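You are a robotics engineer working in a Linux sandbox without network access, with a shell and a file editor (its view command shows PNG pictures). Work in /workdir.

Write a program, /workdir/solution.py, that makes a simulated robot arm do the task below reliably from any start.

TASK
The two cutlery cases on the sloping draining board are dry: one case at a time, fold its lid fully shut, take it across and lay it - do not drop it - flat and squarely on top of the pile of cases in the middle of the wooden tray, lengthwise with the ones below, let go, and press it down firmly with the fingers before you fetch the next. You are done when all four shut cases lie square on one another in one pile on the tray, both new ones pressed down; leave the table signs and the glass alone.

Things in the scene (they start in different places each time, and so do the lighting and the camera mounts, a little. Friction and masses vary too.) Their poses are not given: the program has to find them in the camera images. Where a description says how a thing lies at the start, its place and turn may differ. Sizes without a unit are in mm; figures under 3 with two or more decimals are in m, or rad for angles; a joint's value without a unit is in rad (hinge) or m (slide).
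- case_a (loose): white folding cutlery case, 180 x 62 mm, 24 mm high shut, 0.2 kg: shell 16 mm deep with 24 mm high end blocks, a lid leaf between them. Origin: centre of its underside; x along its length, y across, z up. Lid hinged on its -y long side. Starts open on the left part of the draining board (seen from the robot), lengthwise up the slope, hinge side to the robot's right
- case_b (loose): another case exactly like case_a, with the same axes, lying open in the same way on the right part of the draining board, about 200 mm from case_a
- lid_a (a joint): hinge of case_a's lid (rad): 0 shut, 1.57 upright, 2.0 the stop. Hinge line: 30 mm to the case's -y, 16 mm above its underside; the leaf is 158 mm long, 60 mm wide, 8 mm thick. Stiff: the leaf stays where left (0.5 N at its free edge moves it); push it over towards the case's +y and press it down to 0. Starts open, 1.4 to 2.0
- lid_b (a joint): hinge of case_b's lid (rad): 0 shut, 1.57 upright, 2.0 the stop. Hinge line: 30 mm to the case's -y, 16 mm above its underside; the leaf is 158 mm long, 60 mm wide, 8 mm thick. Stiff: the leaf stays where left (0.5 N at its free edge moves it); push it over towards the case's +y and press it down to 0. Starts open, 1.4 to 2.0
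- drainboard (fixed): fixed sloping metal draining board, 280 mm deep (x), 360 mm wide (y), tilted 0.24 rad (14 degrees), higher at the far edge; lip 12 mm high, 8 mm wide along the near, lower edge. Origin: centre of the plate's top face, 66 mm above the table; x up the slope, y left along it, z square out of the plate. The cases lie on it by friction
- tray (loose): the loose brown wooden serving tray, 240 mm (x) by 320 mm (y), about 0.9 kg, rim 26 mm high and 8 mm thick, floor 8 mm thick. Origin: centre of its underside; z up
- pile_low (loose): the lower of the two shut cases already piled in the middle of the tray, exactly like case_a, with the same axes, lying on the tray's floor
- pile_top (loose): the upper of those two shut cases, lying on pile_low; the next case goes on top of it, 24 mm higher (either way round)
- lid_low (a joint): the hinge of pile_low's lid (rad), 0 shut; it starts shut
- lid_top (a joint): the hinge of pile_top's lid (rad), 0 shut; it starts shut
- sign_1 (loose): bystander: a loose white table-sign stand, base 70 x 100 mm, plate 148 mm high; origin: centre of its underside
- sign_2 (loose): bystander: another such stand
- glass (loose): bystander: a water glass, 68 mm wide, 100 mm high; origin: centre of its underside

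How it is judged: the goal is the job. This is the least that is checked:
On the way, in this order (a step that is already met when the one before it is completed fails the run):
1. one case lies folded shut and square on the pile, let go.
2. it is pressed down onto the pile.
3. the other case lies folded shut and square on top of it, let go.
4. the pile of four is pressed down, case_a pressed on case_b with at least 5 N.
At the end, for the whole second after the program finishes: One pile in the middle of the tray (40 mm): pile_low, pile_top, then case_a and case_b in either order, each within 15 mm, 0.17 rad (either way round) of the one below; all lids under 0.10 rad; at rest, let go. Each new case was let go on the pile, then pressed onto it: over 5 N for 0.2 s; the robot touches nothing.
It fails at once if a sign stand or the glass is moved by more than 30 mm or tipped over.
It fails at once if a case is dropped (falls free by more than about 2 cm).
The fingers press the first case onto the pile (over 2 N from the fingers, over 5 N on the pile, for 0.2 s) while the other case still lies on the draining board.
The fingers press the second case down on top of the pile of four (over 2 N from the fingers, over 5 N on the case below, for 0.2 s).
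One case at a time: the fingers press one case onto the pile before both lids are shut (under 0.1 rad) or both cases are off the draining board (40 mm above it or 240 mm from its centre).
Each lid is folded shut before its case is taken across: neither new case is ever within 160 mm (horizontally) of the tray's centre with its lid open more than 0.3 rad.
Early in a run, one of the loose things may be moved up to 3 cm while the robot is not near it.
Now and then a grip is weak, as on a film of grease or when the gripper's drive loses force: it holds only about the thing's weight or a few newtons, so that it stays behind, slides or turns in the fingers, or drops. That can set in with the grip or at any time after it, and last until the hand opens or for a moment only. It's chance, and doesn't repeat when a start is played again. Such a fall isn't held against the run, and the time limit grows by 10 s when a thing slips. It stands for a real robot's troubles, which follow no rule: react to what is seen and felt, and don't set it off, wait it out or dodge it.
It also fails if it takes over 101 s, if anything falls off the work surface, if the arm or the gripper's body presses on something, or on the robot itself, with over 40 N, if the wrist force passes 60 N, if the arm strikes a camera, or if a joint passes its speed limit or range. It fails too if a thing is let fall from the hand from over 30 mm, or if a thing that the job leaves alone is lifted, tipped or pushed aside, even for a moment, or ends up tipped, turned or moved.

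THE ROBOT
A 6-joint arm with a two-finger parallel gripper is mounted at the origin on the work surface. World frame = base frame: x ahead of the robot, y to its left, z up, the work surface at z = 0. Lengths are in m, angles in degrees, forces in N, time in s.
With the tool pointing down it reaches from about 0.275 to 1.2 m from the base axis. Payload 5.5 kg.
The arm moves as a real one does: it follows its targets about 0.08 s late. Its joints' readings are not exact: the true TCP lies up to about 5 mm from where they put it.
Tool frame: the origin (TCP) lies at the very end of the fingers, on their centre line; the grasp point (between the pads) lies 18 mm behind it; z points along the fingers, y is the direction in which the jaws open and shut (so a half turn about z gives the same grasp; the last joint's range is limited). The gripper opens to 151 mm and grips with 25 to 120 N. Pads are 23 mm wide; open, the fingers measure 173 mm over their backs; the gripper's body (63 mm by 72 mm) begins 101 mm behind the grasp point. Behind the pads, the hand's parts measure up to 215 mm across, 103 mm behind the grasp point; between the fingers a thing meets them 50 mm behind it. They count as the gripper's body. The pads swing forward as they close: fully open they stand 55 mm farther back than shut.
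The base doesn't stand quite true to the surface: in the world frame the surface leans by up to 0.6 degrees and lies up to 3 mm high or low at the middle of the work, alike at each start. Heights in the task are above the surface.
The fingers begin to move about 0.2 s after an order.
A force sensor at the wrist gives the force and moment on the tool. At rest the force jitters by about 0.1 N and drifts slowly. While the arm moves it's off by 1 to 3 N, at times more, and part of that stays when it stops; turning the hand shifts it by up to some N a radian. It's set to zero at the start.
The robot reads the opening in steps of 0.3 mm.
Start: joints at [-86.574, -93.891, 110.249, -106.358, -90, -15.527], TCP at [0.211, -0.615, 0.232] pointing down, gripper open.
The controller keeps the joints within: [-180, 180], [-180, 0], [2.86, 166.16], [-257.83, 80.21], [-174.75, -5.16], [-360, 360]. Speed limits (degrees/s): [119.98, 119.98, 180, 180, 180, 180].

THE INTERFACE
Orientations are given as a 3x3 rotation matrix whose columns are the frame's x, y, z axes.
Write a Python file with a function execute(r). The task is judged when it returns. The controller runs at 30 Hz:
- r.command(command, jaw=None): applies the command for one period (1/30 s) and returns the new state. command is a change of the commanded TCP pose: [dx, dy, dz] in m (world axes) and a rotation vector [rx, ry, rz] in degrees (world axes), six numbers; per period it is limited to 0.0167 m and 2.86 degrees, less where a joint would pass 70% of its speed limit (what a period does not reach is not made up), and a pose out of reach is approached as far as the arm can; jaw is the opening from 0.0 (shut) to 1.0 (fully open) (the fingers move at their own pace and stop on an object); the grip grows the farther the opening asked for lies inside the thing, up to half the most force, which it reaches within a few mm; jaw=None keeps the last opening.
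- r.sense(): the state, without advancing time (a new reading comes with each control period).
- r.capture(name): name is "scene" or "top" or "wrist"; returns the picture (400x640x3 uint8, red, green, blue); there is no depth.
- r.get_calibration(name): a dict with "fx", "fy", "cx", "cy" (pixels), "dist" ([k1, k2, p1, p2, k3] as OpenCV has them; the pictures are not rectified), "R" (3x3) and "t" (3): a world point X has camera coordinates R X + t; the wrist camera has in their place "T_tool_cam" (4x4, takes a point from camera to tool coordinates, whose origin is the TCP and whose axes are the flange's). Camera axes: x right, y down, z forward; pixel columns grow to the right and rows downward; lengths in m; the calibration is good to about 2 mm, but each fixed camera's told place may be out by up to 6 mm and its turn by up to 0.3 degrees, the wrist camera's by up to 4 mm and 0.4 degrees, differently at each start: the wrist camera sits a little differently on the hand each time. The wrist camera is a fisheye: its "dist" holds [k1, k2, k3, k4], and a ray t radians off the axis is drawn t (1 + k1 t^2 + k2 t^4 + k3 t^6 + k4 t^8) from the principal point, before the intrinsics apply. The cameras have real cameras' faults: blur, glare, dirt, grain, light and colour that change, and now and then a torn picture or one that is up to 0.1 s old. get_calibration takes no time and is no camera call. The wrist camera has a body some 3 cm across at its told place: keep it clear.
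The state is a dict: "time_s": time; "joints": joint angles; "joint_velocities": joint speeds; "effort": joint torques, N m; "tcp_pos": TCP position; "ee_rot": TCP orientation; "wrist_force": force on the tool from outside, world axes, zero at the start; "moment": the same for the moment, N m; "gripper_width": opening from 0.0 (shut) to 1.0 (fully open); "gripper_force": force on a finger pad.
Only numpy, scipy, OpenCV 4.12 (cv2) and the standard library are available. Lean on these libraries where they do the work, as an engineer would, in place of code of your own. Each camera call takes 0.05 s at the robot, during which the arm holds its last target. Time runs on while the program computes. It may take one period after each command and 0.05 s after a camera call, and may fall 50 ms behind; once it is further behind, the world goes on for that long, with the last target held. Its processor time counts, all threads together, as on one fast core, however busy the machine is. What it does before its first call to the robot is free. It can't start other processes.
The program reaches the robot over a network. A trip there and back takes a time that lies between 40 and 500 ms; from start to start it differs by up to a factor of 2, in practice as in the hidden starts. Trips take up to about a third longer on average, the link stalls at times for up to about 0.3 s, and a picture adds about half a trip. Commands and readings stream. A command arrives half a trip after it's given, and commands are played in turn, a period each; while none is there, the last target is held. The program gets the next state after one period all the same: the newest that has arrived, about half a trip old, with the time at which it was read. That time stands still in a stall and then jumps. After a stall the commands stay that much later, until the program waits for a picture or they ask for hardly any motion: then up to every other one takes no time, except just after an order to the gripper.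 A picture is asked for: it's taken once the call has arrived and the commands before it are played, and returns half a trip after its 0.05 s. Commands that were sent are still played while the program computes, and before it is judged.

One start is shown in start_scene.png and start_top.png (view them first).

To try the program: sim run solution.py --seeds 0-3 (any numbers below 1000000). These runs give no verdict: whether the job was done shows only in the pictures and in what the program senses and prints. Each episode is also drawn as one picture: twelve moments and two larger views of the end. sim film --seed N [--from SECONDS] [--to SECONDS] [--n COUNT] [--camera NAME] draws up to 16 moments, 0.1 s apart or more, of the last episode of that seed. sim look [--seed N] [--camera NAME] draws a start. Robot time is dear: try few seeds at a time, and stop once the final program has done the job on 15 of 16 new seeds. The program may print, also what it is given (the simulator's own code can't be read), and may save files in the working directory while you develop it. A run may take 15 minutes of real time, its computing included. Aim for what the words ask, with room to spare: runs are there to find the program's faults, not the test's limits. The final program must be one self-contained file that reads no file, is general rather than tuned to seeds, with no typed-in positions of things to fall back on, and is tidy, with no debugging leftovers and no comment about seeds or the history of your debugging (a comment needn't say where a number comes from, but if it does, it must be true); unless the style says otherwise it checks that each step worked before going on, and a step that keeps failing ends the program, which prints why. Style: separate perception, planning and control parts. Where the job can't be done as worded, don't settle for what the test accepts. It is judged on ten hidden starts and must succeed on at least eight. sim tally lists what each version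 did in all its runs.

View /workdir/start_scene.png

View /workdir/start_top.png

```bash
cd /workdir; ls -la; sim --help; sim run --help; sim look --help; sim film --help; nproc; python3 -V
```

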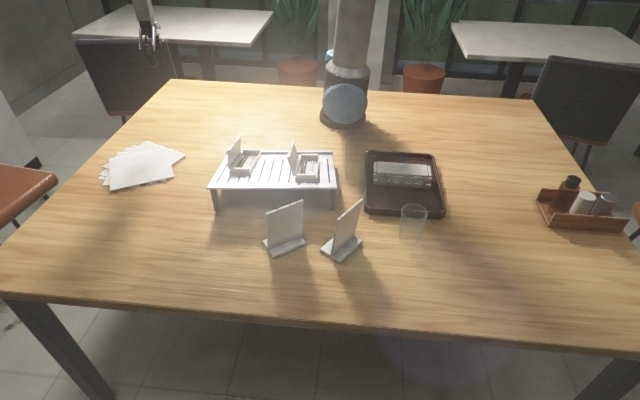

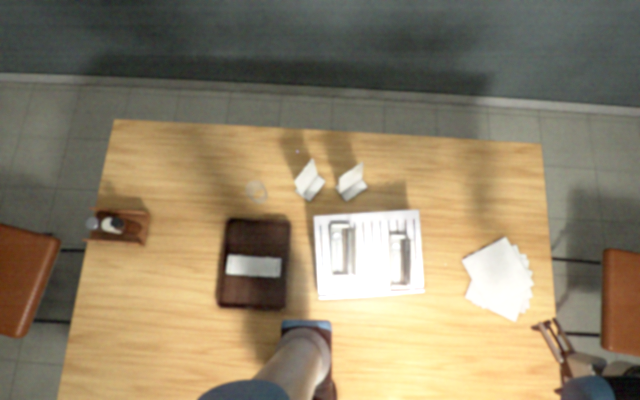

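```text
total 616
drwxr-xr-x  3 agent agent   4096 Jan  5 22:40 .
drwxr-xr-x 23 root  root    4096 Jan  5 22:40 ..
drwxr-xr-x  2 agent agent   4096 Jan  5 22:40 pics
-rw-r--r--  1 agent agent 317076 Jan  1  1970 start_scene.png
-rw-r--r--  1 agent agent 295127 Jan  1  1970 start_top.png
usage: sim [-h] {run,look,film,tally} ...

positional arguments:
  {run,look,film,tally}

options:
  -h, --help            show this help message and exit
usage: sim run [-h] [--seeds SEEDS] [--film] program

positional arguments:
  program

options:
  -h, --help     show this help message and exit
  --seeds SEEDS
  --film
usage: sim look [-h] [--seed SEED] [--camera CAMERA]

options:
  -h, --help       show this help message and exit
  --seed SEED
  --camera CAMERA
usage: sim film [-h] [--seed SEED] [--from START] [--to STOP] [--n N]
                [--camera CAMERA]

options:
  -h, --help       show this help message and exit
  --seed SEED
  --from START
  --to STOP
  --n N
  --camera CAMERA
4
Python 3.13.15
```

```bash
cd /workdir; mkdir -p d; cat > probe0.py <<'E'
import numpy as np, cv2, pickle, time
def execute(r):
    np.set_printoptions(precision=4, suppress=True)
    s=r.sense(); print(s)
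    d={}
    for n in ("scene","top","wrist"):
        c=r.get_calibration(n); print(n,c)
        d[n]=(c,r.capture(n)); print(r.sense()['time_s'])
    pickle.dump(d,open('d/p0_%d.pkl'%(time.time()*1000%1e8),'wb'))
    cv2.imwrite('d/w0.png',d['wrist'][1][...,::-1])
    for i in range(50):
        s=r.command([0,0,0.002,0,0,0],0.0); print(round(s['time_s'],3),s['tcp_pos'],s['gripper_width'],s['gripper_force'],s['wrist_force'])
E
time sim run probe0.py --seeds 0; for s in 1 2 3; do sim look --seed $s; done; ls pics d
```

```text
seed 0: ran (3.7 s)
  peaks (forces smoothed over 0.04 s; joint_speed as a share of its limit): {'wrist_N': 1.02, 'joint_speed': 0.04}
  printed:
    {'time_s': 0.0, 'joints': array([ -86.574 ,  -93.8906,  110.2487, -106.3581,  -90.0001,  -15.5273]), 'joint_velocities': array([ 0.0504, -0.0427, -0.1156, -0.0418, -0.1086,  0.0325]), 'effort': array([ -0.1724, -40.0713, -47.3422,  -4.5631,   0.0116,   0.0015]), 'tcp_pos': array([ 0.2111, -0.6148,  0.232 ]), 'ee_rot': array([[ 0.3248, -0.9458, -0.    ],
           [-0.9458, -0.3248, -0.    ],
           [ 0.    ,  0.    , -1.    ]]), 'wrist_force': array([0., 0., 0.]), 'moment': array([-0.    , -0.0005,  0.0003]), 'gripper_force': 0.0, 'gripper_width': 0.9995888594164458}
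    scene {'fx': 387.76, 'fy': 387.22, 'cx': 327.84, 'cy': 204.24, 'dist': array([0., 0., 0., 0., 0.]), 'R': array([[-0.0793,  0.9968,  0.0119],
           [ 0.6664,  0.0619, -0.743 ],
           [-0.7414, -0.051 , -0.6692]]), 't': array([ 0.0617, -0.3621,  1.5873])}
    0.1667
    top {'fx': 334.0, 'fy': 334.0, 'cx': 323.2142857142857, 'cy': 206.92857142857142, 'dist': array([-0.0299,  0.    ,  0.    ,  0.    ,  0.    ]), 'R': array([[-0.0241, -0.9997, -0.0076],
           [-0.9741,  0.0252, -0.2249],
           [ 0.225 ,  0.002 , -0.9744]]), 't': array([-0.0132,  0.6408,  1.075 ])}
    0.3917
    wrist {'fx': 248.172, 'fy': 248.19600000000003, 'cx': 319.1, 'cy': 208.336, 'dist': array([-0.0225,  0.0023, -0.0018, -0.    ]), 'T_tool_cam': array([[ 0.0007, -0.9513, -0.3081,  0.0835],
           [ 1.    ,  0.0009, -0.0003,  0.0184],
           [ 0.0006, -0.3081,  0.9513, -0.2234],
           [ 0.    ,  0.    ,  0.    ,  1.    ]])}
    0.5917
    0.642 [ 0.2111 -0.6148  0.232 ] 0.9995888594164458 0.0 [-0.1132  0.0734  0.1154]
    0.675 [ 0.2111 -0.6148  0.232 ] 0.9995888594164458 0.0 [-0.0365  0.0789  0.139 ]
    0.692 [ 0.2111 -0.6148  0.232 ] 0.9995888594164458 0.0 [-0.1445  0.0299  0.0851]
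    0.733 [ 0.2111 -0.6148  0.232 ] 0.9995888594164458 0.0 [-0.0825 -0.0725 -0.1619]
    0.767 [ 0.2111 -0.6146  0.2323] 0.9995888594164458 0.0 [-0.3932  0.0641 -1.0952]
    0.8 [ 0.2111 -0.6146  0.2331] 0.9995888594164458 0.0 [-0.2814  0.2808 -0.8945]
    0.825 [ 0.2111 -0.6146  0.2341] 0.9995888594164458 0.0 [-0.3263  0.0228 -0.7096]
    0.858 [ 0.2111 -0.6146  0.2358] 0.9995888594164458 0.0 [ 0.186  -0.4841 -0.3247]
    0.9 [ 0.2111 -0.6147  0.2382] 0.9995888594164458 0.0 [-0.2297 -0.0917 -0.2173]
    0.925 [ 0.2111 -0.6147  0.2397] 0.9961538461538462 0.0 [-0.017  -0.2698 -0.8447]
    0.975 [ 0.2111 -0.6148  0.2428] 0.965238726790451 0.0 [-0.3167  0.0269 -0.3156]
    0.992 [ 0.2111 -0.6148  0.2438] 0.9532161803713529 0.0 [ 0.081   0.2901 -0.2894]
    1.042 [ 0.2111 -0.6148  0.2468] 0.9137135278514589 0.0 [0.0064 0.297  0.1298]
    1.067 [ 0.2111 -0.6148  0.2483] 0.8913859416445625 0.0 [-0.1066  0.5379 -0.0714]
    1.1 [ 0.2111 -0.6148  0.2503] 0.8587533156498675 0.0 [-0.0663  0.0335 -0.3066]
    1.133 [ 0.2111 -0.6148  0.2523] 0.8244031830238727 0.0 [0.1654 0.3367 0.0071]
    1.167 [ 0.2111 -0.6148  0.2541] 0.7866180371352786 0.0 [ 0.0314  0.0885 -0.4972]
    1.2 [ 0.2111 -0.6148  0.2559] 0.7471153846153846 0.0 [ 0.3125  0.557  -0.4793]
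    1.225 [ 0.2111 -0.6148  0.2574] 0.7162002652519894 0.0 [ 0.2119  0.0614 -0.227 ]
    1.275 [ 0.2111 -0.6148  0.2603] 0.6509350132625995 0.0 [-0.1723 -0.0639  0.0197]
    1.3 [ 0.2111 -0.6148  0.2618] 0.6165848806366049 0.0 [-0.4899 -0.1    -0.0602]
    1.342 [ 0.2111 -0.6148  0.2643] 0.5616246684350134 0.0 [-0.2118  0.1462 -0.8455]
    1.367 [ 0.2111 -0.6148  0.2658] 0.5341445623342175 0.0 [-0.3057  0.7681 -0.5298]
    1.408 [ 0.2111 -0.6148  0.2683] 0.48948938992042446 0.0 [ 0.0164  0.6042 -0.6768]
    1.433 [ 0.2111 -0.6148  0.2699] 0.46372679045092846 0.0 [ 0.0367 -0.1702 -0.4315]
    1.475 [ 0.2111 -0.6148  0.2724] 0.41907161803713533 0.0 [-0.0788  0.1416 -0.3332]
    1.5 [ 0.2111 -0.6148  0.2739] 0.39159151193633956 0.0 [-0.0151  0.4405 -0.3846]
    1.542 [ 0.2111 -0.6148  0.2764] 0.34865384615384615 0.0 [-0.1945  0.327  -0.2893]
    1.575 [ 0.2111 -0.6148  0.2784] 0.31258620689655175 0.0 [-0.2724  0.269  -0.2924]
    1.592 [ 0.2111 -0.6148  0.2794] 0.29541114058355444 0.0 [-0.1827  0.3723 -0.0823]
    1.642 [ 0.2111 -0.6148  0.2824] 0.24216843501326263 0.0 [0.3343 0.0378 0.2642]
    1.667 [ 0.2111 -0.6148  0.2839] 0.21468832891246686 0.0 [ 0.29    0.0905 -0.3926]
    1.7 [ 0.2111 -0.6148  0.2859] 0.18033819628647216 0.0 [-0.1167  0.0944 -0.3288]
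    1.725 [ 0.2111 -0.6148  0.2874] 0.15285809018567642 0.0 [ 0.0141  0.459  -0.4902]
    1.767 [ 0.2111 -0.6148  0.2899] 0.10992042440318303 0.0 [-0.0704  0.5908 -0.6922]
    1.8 [ 0.2111 -0.6148  0.2919] 0.07385278514588861 0.0 [-0.1621  0.2456 -0.3639]
    1.842 [ 0.2111 -0.6148  0.2944] 0.02919761273209549 0.0 [-0.0308  0.1126 -0.261 ]
    1.867 [ 0.2111 -0.6148  0.2959] 0.0068700265251989395 0.0 [ 0.166   0.1143 -0.1536]
    1.908 [ 0.2111 -0.6148  0.2984] 0.0 0.0 [ 0.1551 -0.0713 -0.2222]
    1.942 [ 0.2111 -0.6148  0.3004] 0.0 0.0 [ 0.445   0.1953 -0.3336]
    1.967 [ 0.2111 -0.6148  0.3019] 0.0 0.0 [ 0.333  -0.0086 -0.2631]
    2.008 [ 0.2111 -0.6148  0.3044] 0.0 0.0 [ 0.1157  0.0817 -0.2066]
    2.042 [ 0.2111 -0.6148  0.3064] 0.0 0.0 [ 0.1848  0.2793 -0.4106]
    2.058 [ 0.2111 -0.6148  0.3074] 0.0 0.0 [ 0.0166  0.2399 -0.2567]
    2.108 [ 0.2111 -0.6148  0.3104] 0.0 0.0 [-0.2186  0.2267 -0.2941]
    2.133 [ 0.2111 -0.6148  0.3119] 0.0 0.0 [-0.2437  0.259  -0.197 ]
    2.167 [ 0.2111 -0.6148  0.3139] -0.0 0.0 [-0.2841  0.2239 -0.4562]
    2.208 [ 0.2111 -0.6148  0.3164] 0.0 0.0 [-0.8129  0.2215 -0.1356]
    2.242 [ 0.2111 -0.6148  0.3184] 0.0 0.0 [-0.175  -0.0381 -0.018 ]
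    2.267 [ 0.2111 -0.6148  0.3199] -0.0 0.0 [-0.3509  0.2326  0.1581]
seed 0 drawn, picture: /workdir/pics/film_1_0.png
1 run
picture: /workdir/pics/look_1.png
picture: /workdir/pics/look_2.png
picture: /workdir/pics/look_3.png
d:
p0_16124864.pkl
w0.png

pics:
film_1_0.png
look_1.png
look_2.png
look_3.png

real	0m8.378s
user	0m0.039s
sys	0m0.005s
```

```bash
cd /workdir; python3 -c "
import cv2,numpy as np
a=[cv2.imread('pics/look_%d.png'%i) for i in (1,2,3)]
print(a[0].shape)
cv2.imwrite('d/m.png',np.vstack(a))"
```

View /workdir/d/m.png

View /workdir/d/w0.png

View /workdir/pics/film_1_0.png

```text
(400, 640, 3)
```

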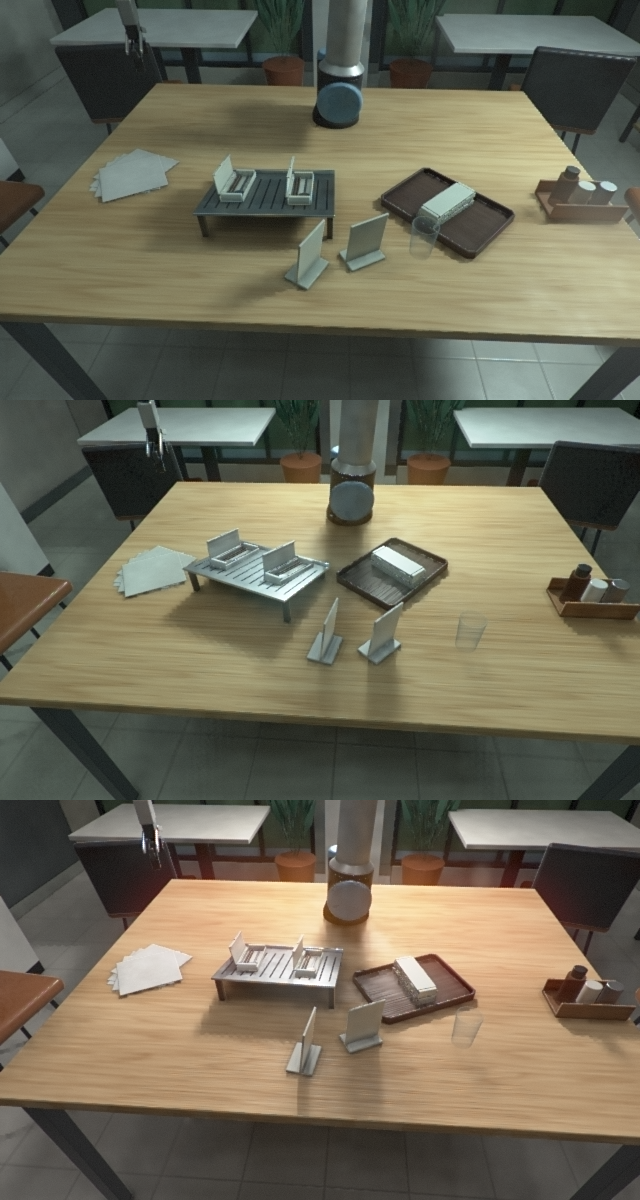

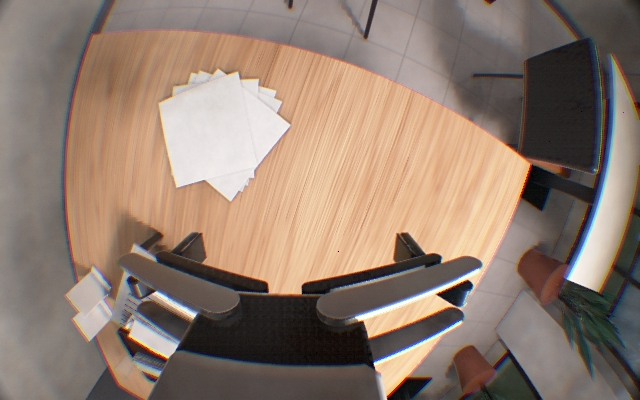

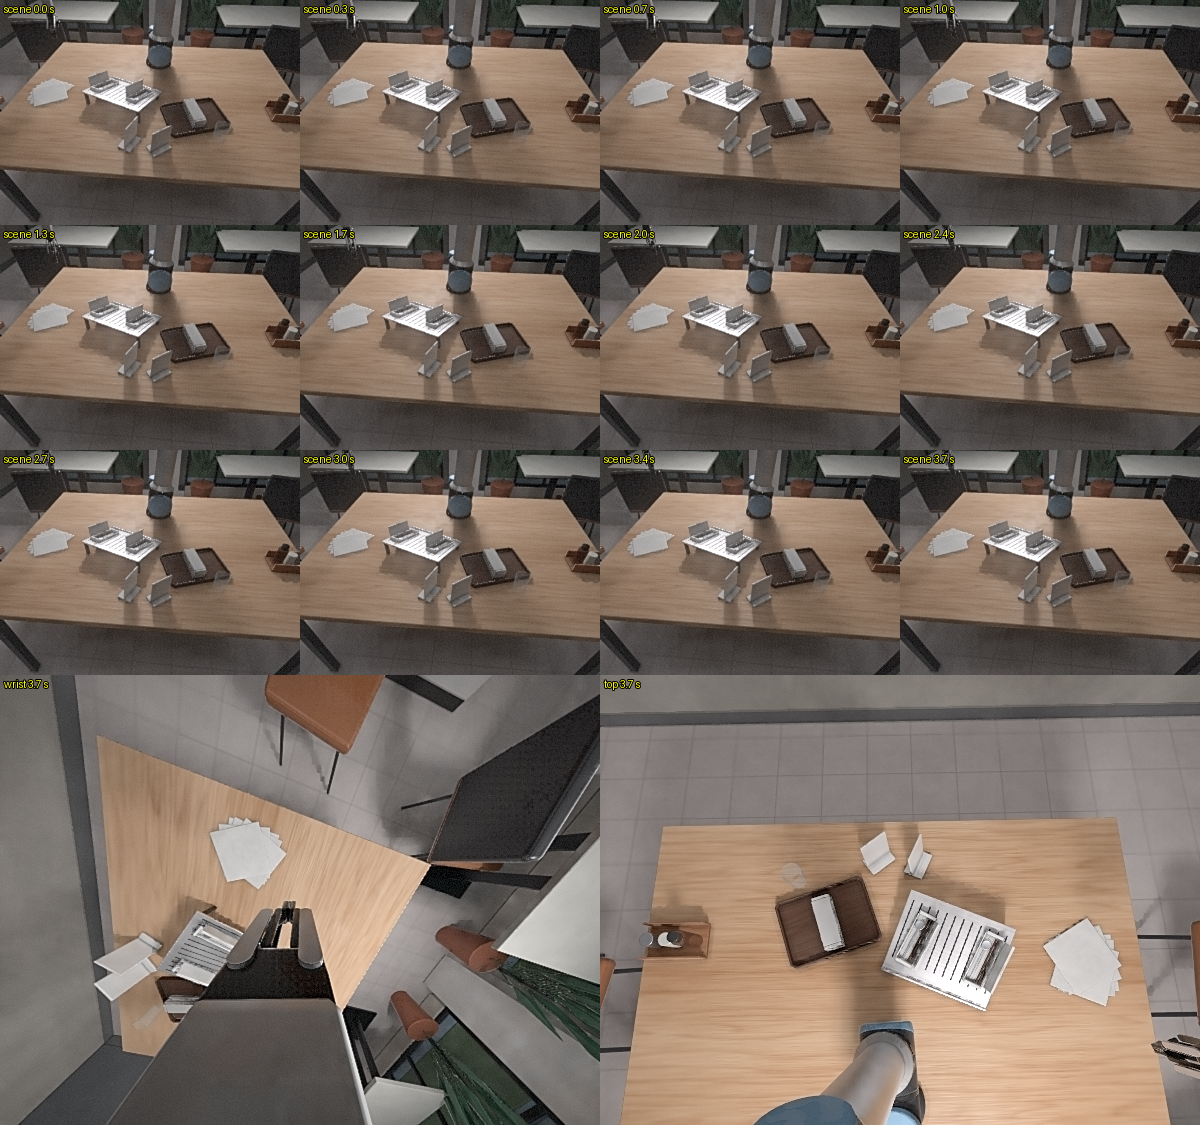

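```bash
cd /workdir; for s in $(seq 4 23); do sim look --seed $s --camera top >/dev/null; done; ls pics | head -40; python3 -c "
import cv2,numpy as np,glob
f=[glob.glob('pics/look_%d[._]*'%i)[0] for i in range(4,24)]
a=[cv2.imread(x)[100:360,130:510] for x in f]
cv2.imwrite('d/m.png',np.vstack([np.hstack(a[i:i+4]) for i in range(0,20,4)]))"
cat > probe1.py <<'E'
import numpy as np, cv2, pickle, time
from scipy.spatial.transform import Rotation as Ro
def down(yaw):
    c,s=np.cos(yaw),np.sin(yaw); return np.array([[c,s,0],[s,-c,0],[0,0,-1.]])
def execute(r):
    np.set_printoptions(precision=4, suppress=True)
    s=r.sense(); P=[s['tcp_pos'].copy(),s['ee_rot'].copy()]
    def go(p,R,T,jaw=None):
        n=int(T*30); u=np.linspace(0,1,n+1); u=u**3*(10-15*u+6*u*u)
        dp=np.array(p)-P[0]; w=Ro.from_matrix(R@P[1].T).as_rotvec(degrees=True)
        for d in np.diff(u): r.command(np.r_[dp*d,w*d],jaw)
        P[:]=np.array(p),R
        for i in range(12): s=r.command(np.zeros(6))
        print(s['time_s'],s['tcp_pos']-p,Ro.from_matrix(s['ee_rot']@R.T).as_rotvec(degrees=True),s['joints'],s['wrist_force'])
    d=[]
    def cap(n):
        im=r.capture(n); d.append((n,r.get_calibration(n),im,r.sense()))
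    cap('scene');cap('top')
    go([0.48,-0.2,0.25],down(0),2.2);cap('wrist')
    go([0.52,0.22,0.22],down(0),1.8,0.0);cap('wrist')
    name='d/p1_%d.pkl'%(time.time()*1000%1e8); print(name)
    pickle.dump(d,open(name,'wb'))
E
time sim run probe1.py --seeds 0-7
```

View /workdir/d/m.png

```text
film_1_0.png
look_1.png
look_10.png
look_11.png
look_12.png
look_13.png
look_14.png
look_15.png
look_16.png
look_17.png
look_18.png
look_19.png
look_2.png
look_20.png
look_21.png
look_22.png
look_23.png
look_3.png
look_4.png
look_5.png
look_6.png
look_7.png
look_8.png
look_9.png
seed 0: ran (7.02 s)
  peaks (forces smoothed over 0.04 s; joint_speed as a share of its limit): {'wrist_N': 1.56, 'joint_speed': 0.43}
  printed:
    2.9917 [ 0.  0. -0.] [-0.0002  0.      0.0008] [ -42.1681 -108.0005  119.5409 -101.5406  -90.0002  -42.1689] [-1.3534 -0.4874 -0.2688]
    5.4417 [-0.  0. -0.] [-0.      0.0001  0.001 ] [   4.9842 -102.3347  118.6168 -106.282   -90.        4.9832] [-1.5718 -0.527   0.2154]
    d/p1_16607955.pkl
seed 1: ran (6.76 s)
  peaks (forces smoothed over 0.04 s; joint_speed as a share of its limit): {'wrist_N': 4.26, 'joint_speed': 0.43}
  printed:
    2.8833 [0. 0. 0.] [-0.0001 -0.      0.0007] [ -42.1683 -108.0005  119.5409 -101.5405  -90.0001  -42.1689] [ 0.0461  1.1047 -0.0186]
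    5.2417 [-0.  0. -0.] [-0.0002  0.0002  0.0008] [   4.9841 -102.3348  118.6169 -106.2819  -90.0001    4.9832] [0.1474 0.8097 0.1087]
    d/p1_16607968.pkl
seed 2: ran (6.86 s)
  peaks (forces smoothed over 0.04 s; joint_speed as a share of its limit): {'wrist_N': 1.75, 'joint_speed': 0.43}
  printed:
    2.9167 [ 0.  0. -0.] [ 0.     -0.0001  0.0006] [ -42.1687 -108.0006  119.5411 -101.5405  -89.9999  -42.1692] [0.1373 0.1001 0.0294]
    5.3083 [-0.  0. -0.] [-0.0001  0.0002  0.0009] [   4.984  -102.3349  118.6171 -106.2819  -90.0001    4.9831] [-0.0164  0.3369 -0.001 ]
    d/p1_16608144.pkl
seed 3: ran (7.1 s)
  peaks (forces smoothed over 0.04 s; joint_speed as a share of its limit): {'wrist_N': 1.43, 'joint_speed': 0.43}
  printed:
    3.0083 [ 0.  0. -0.] [-0.0002  0.0001  0.001 ] [ -42.1678 -108.0006  119.5411 -101.5406  -90.0002  -42.1688] [-0.347  -0.3515 -0.4373]
    5.4833 [-0.  0. -0.] [-0.0003  0.0008  0.0015] [   4.9847 -102.3345  118.6171 -106.2818  -90.0002    4.9832] [-0.3253 -0.0647 -0.3783]
    d/p1_16608758.pkl
seed 4: ran (6.92 s)
  peaks (forces smoothed over 0.04 s; joint_speed as a share of its limit): {'wrist_N': 6.89, 'joint_speed': 0.43}
  printed:
    2.9417 [ 0.  0. -0.] [-0.0001 -0.      0.0006] [ -42.1684 -108.0006  119.5411 -101.5405  -90.      -42.1691] [ 0.6349  0.1562 -0.0148]
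    5.3667 [-0.  0. -0.] [0.0002 0.0031 0.0093] [   4.9864 -102.334   118.6179 -106.2808  -89.9995    4.977 ] [ 0.847  -0.0572  0.0073]
    d/p1_16619590.pkl
seed 5: ran (6.92 s)
  peaks (forces smoothed over 0.04 s; joint_speed as a share of its limit): {'wrist_N': 4.12, 'joint_speed': 0.43}
  printed:
    2.95 [ 0.  0. -0.] [0.0001 0.0002 0.0008] [ -42.1678 -108.0005  119.541  -101.5403  -90.0001  -42.1686] [-0.1513 -0.6187 -0.0604]
    5.3583 [-0.  0. -0.] [-0.0001  0.0008  0.002 ] [   4.9851 -102.3342  118.6168 -106.2817  -90.        4.9831] [-0.1554 -0.3251  0.1233]
    d/p1_16619593.pkl
seed 6: ran (6.74 s)
  peaks (forces smoothed over 0.04 s; joint_speed as a share of its limit): {'wrist_N': 5.21, 'joint_speed': 0.43}
  printed:
    2.875 [0. 0. 0.] [ 0.0001 -0.0003  0.0024] [ -42.1659 -108.0005  119.5409 -101.5405  -89.9998  -42.1683] [-0.9725 -0.3636  0.1934]
    5.2417 [-0.  0. -0.] [0.0001 0.0003 0.0011] [   4.9841 -102.3346  118.6169 -106.282   -89.9999    4.983 ] [-1.1992 -0.3745  0.1172]
    d/p1_16618988.pkl
seed 7: ran (6.94 s)
  peaks (forces smoothed over 0.04 s; joint_speed as a share of its limit): {'wrist_N': 6.52, 'joint_speed': 0.43}
  printed:
    2.9667 [ 0.  0. -0.] [0.     0.0002 0.0019] [ -42.1665 -108.0004  119.5409 -101.5404  -90.0001  -42.1684] [-0.3513  0.2096  0.1934]
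    5.3833 [-0.  0. -0.] [-0.0001  0.0005  0.0009] [   4.9844 -102.3345  118.6168 -106.2818  -90.0001    4.9834] [-0.6887  0.1989  0.1114]
    d/p1_16619906.pkl
seed 0 drawn, picture: /workdir/pics/film_9_0.png
seed 1 drawn, picture: /workdir/pics/film_9_1.png
seed 2 drawn, picture: /workdir/pics/film_9_2.png
seed 3 drawn, picture: /workdir/pics/film_9_3.png
seed 4 drawn, picture: /workdir/pics/film_9_4.png
seed 5 drawn, picture: /workdir/pics/film_9_5.png
seed 6 drawn, picture: /workdir/pics/film_9_6.png
seed 7 drawn, picture: /workdir/pics/film_9_7.png
8 run

real	0m28.403s
user	0m0.029s
sys	0m0.009s
```

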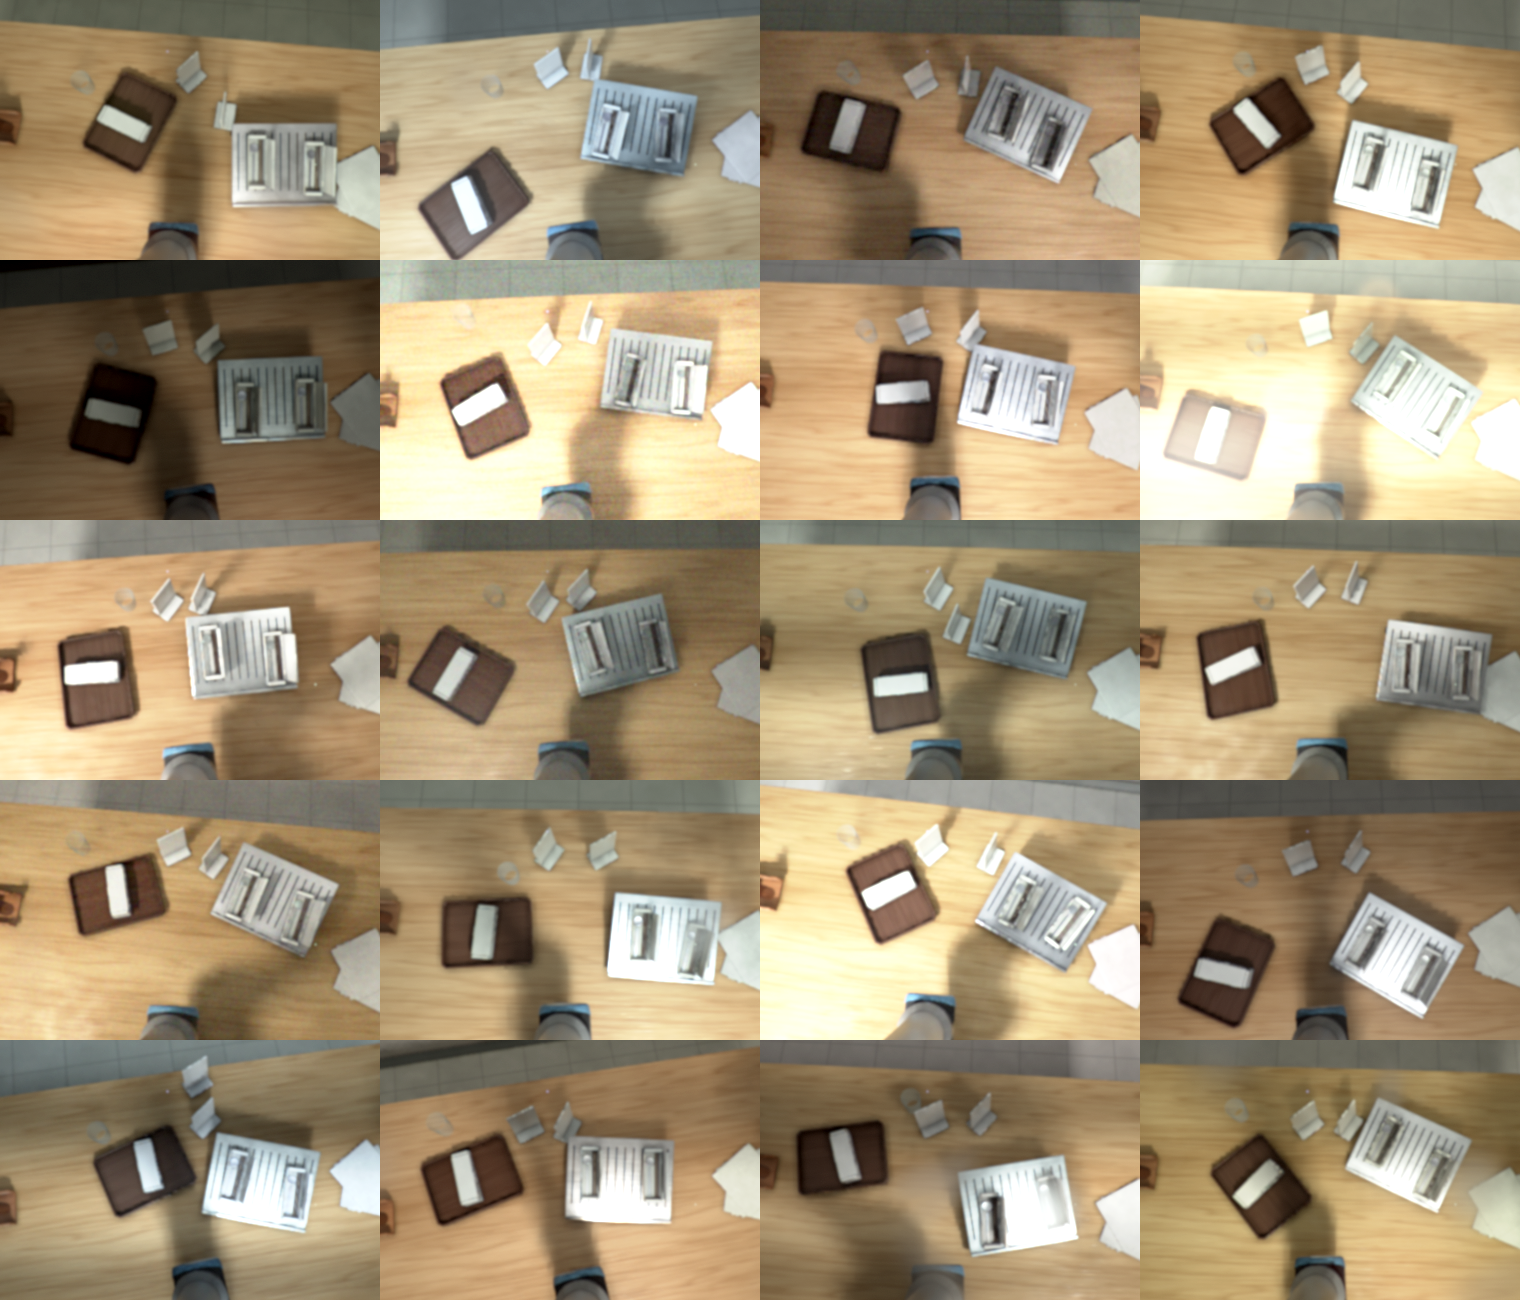

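```bash
cd /workdir; python3 -c "
import cv2,numpy as np,pickle,os
ids='16607955 16607968 16608144 16608758 16619590 16619593 16618988 16619906'.split()
for i,x in enumerate(ids): os.rename('d/p1_%s.pkl'%x,'d/a%d.pkl'%i)
D=[pickle.load(open('d/a%d.pkl'%i,'rb')) for i in range(8)]
a=[cv2.resize(d[2][2][20:300,140:500,::-1],None,fx=1.5,fy=1.5,interpolation=cv2.INTER_CUBIC) for d in D]+[np.zeros((420,540,3),np.uint8)]
cv2.imwrite('d/m.png',np.vstack([np.hstack(a[i:i+3]) for i in range(0,9,3)]))
a=[d[3][2][...,::-1] for d in D]
cv2.imwrite('d/m2.png',np.vstack([np.hstack(a[i:i+2]) for i in range(0,6,2)]))
for d in D: print(d[2][1]['T_tool_cam'][:3].round(4).ravel(), d[2][1]['fx'],d[2][1]['cx'])
"
```

View /workdir/d/m.png

View /workdir/d/m2.png

```text
[ 7.000e-04 -9.513e-01 -3.081e-01  8.350e-02  1.000e+00  9.000e-04
 -3.000e-04  1.840e-02  6.000e-04 -3.081e-01  9.513e-01 -2.234e-01] 248.172 319.1
[ 7.000e-04 -9.513e-01 -3.081e-01  8.350e-02  1.000e+00  9.000e-04
 -3.000e-04  1.840e-02  6.000e-04 -3.081e-01  9.513e-01 -2.234e-01] 248.172 319.1
[ 7.000e-04 -9.513e-01 -3.081e-01  8.350e-02  1.000e+00  9.000e-04
 -3.000e-04  1.840e-02  6.000e-04 -3.081e-01  9.513e-01 -2.234e-01] 248.172 319.1
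[ 7.000e-04 -9.513e-01 -3.081e-01  8.350e-02  1.000e+00  9.000e-04
 -3.000e-04  1.840e-02  6.000e-04 -3.081e-01  9.513e-01 -2.234e-01] 248.172 319.1
[ 7.000e-04 -9.513e-01 -3.081e-01  8.350e-02  1.000e+00  9.000e-04
 -3.000e-04  1.840e-02  6.000e-04 -3.081e-01  9.513e-01 -2.234e-01] 248.172 319.1
[ 7.000e-04 -9.513e-01 -3.081e-01  8.350e-02  1.000e+00  9.000e-04
 -3.000e-04  1.840e-02  6.000e-04 -3.081e-01  9.513e-01 -2.234e-01] 248.172 319.1
[ 7.000e-04 -9.513e-01 -3.081e-01  8.350e-02  1.000e+00  9.000e-04
 -3.000e-04  1.840e-02  6.000e-04 -3.081e-01  9.513e-01 -2.234e-01] 248.172 319.1
[ 7.000e-04 -9.513e-01 -3.081e-01  8.350e-02  1.000e+00  9.000e-04
 -3.000e-04  1.840e-02  6.000e-04 -3.081e-01  9.513e-01 -2.234e-01] 248.172 319.1
```

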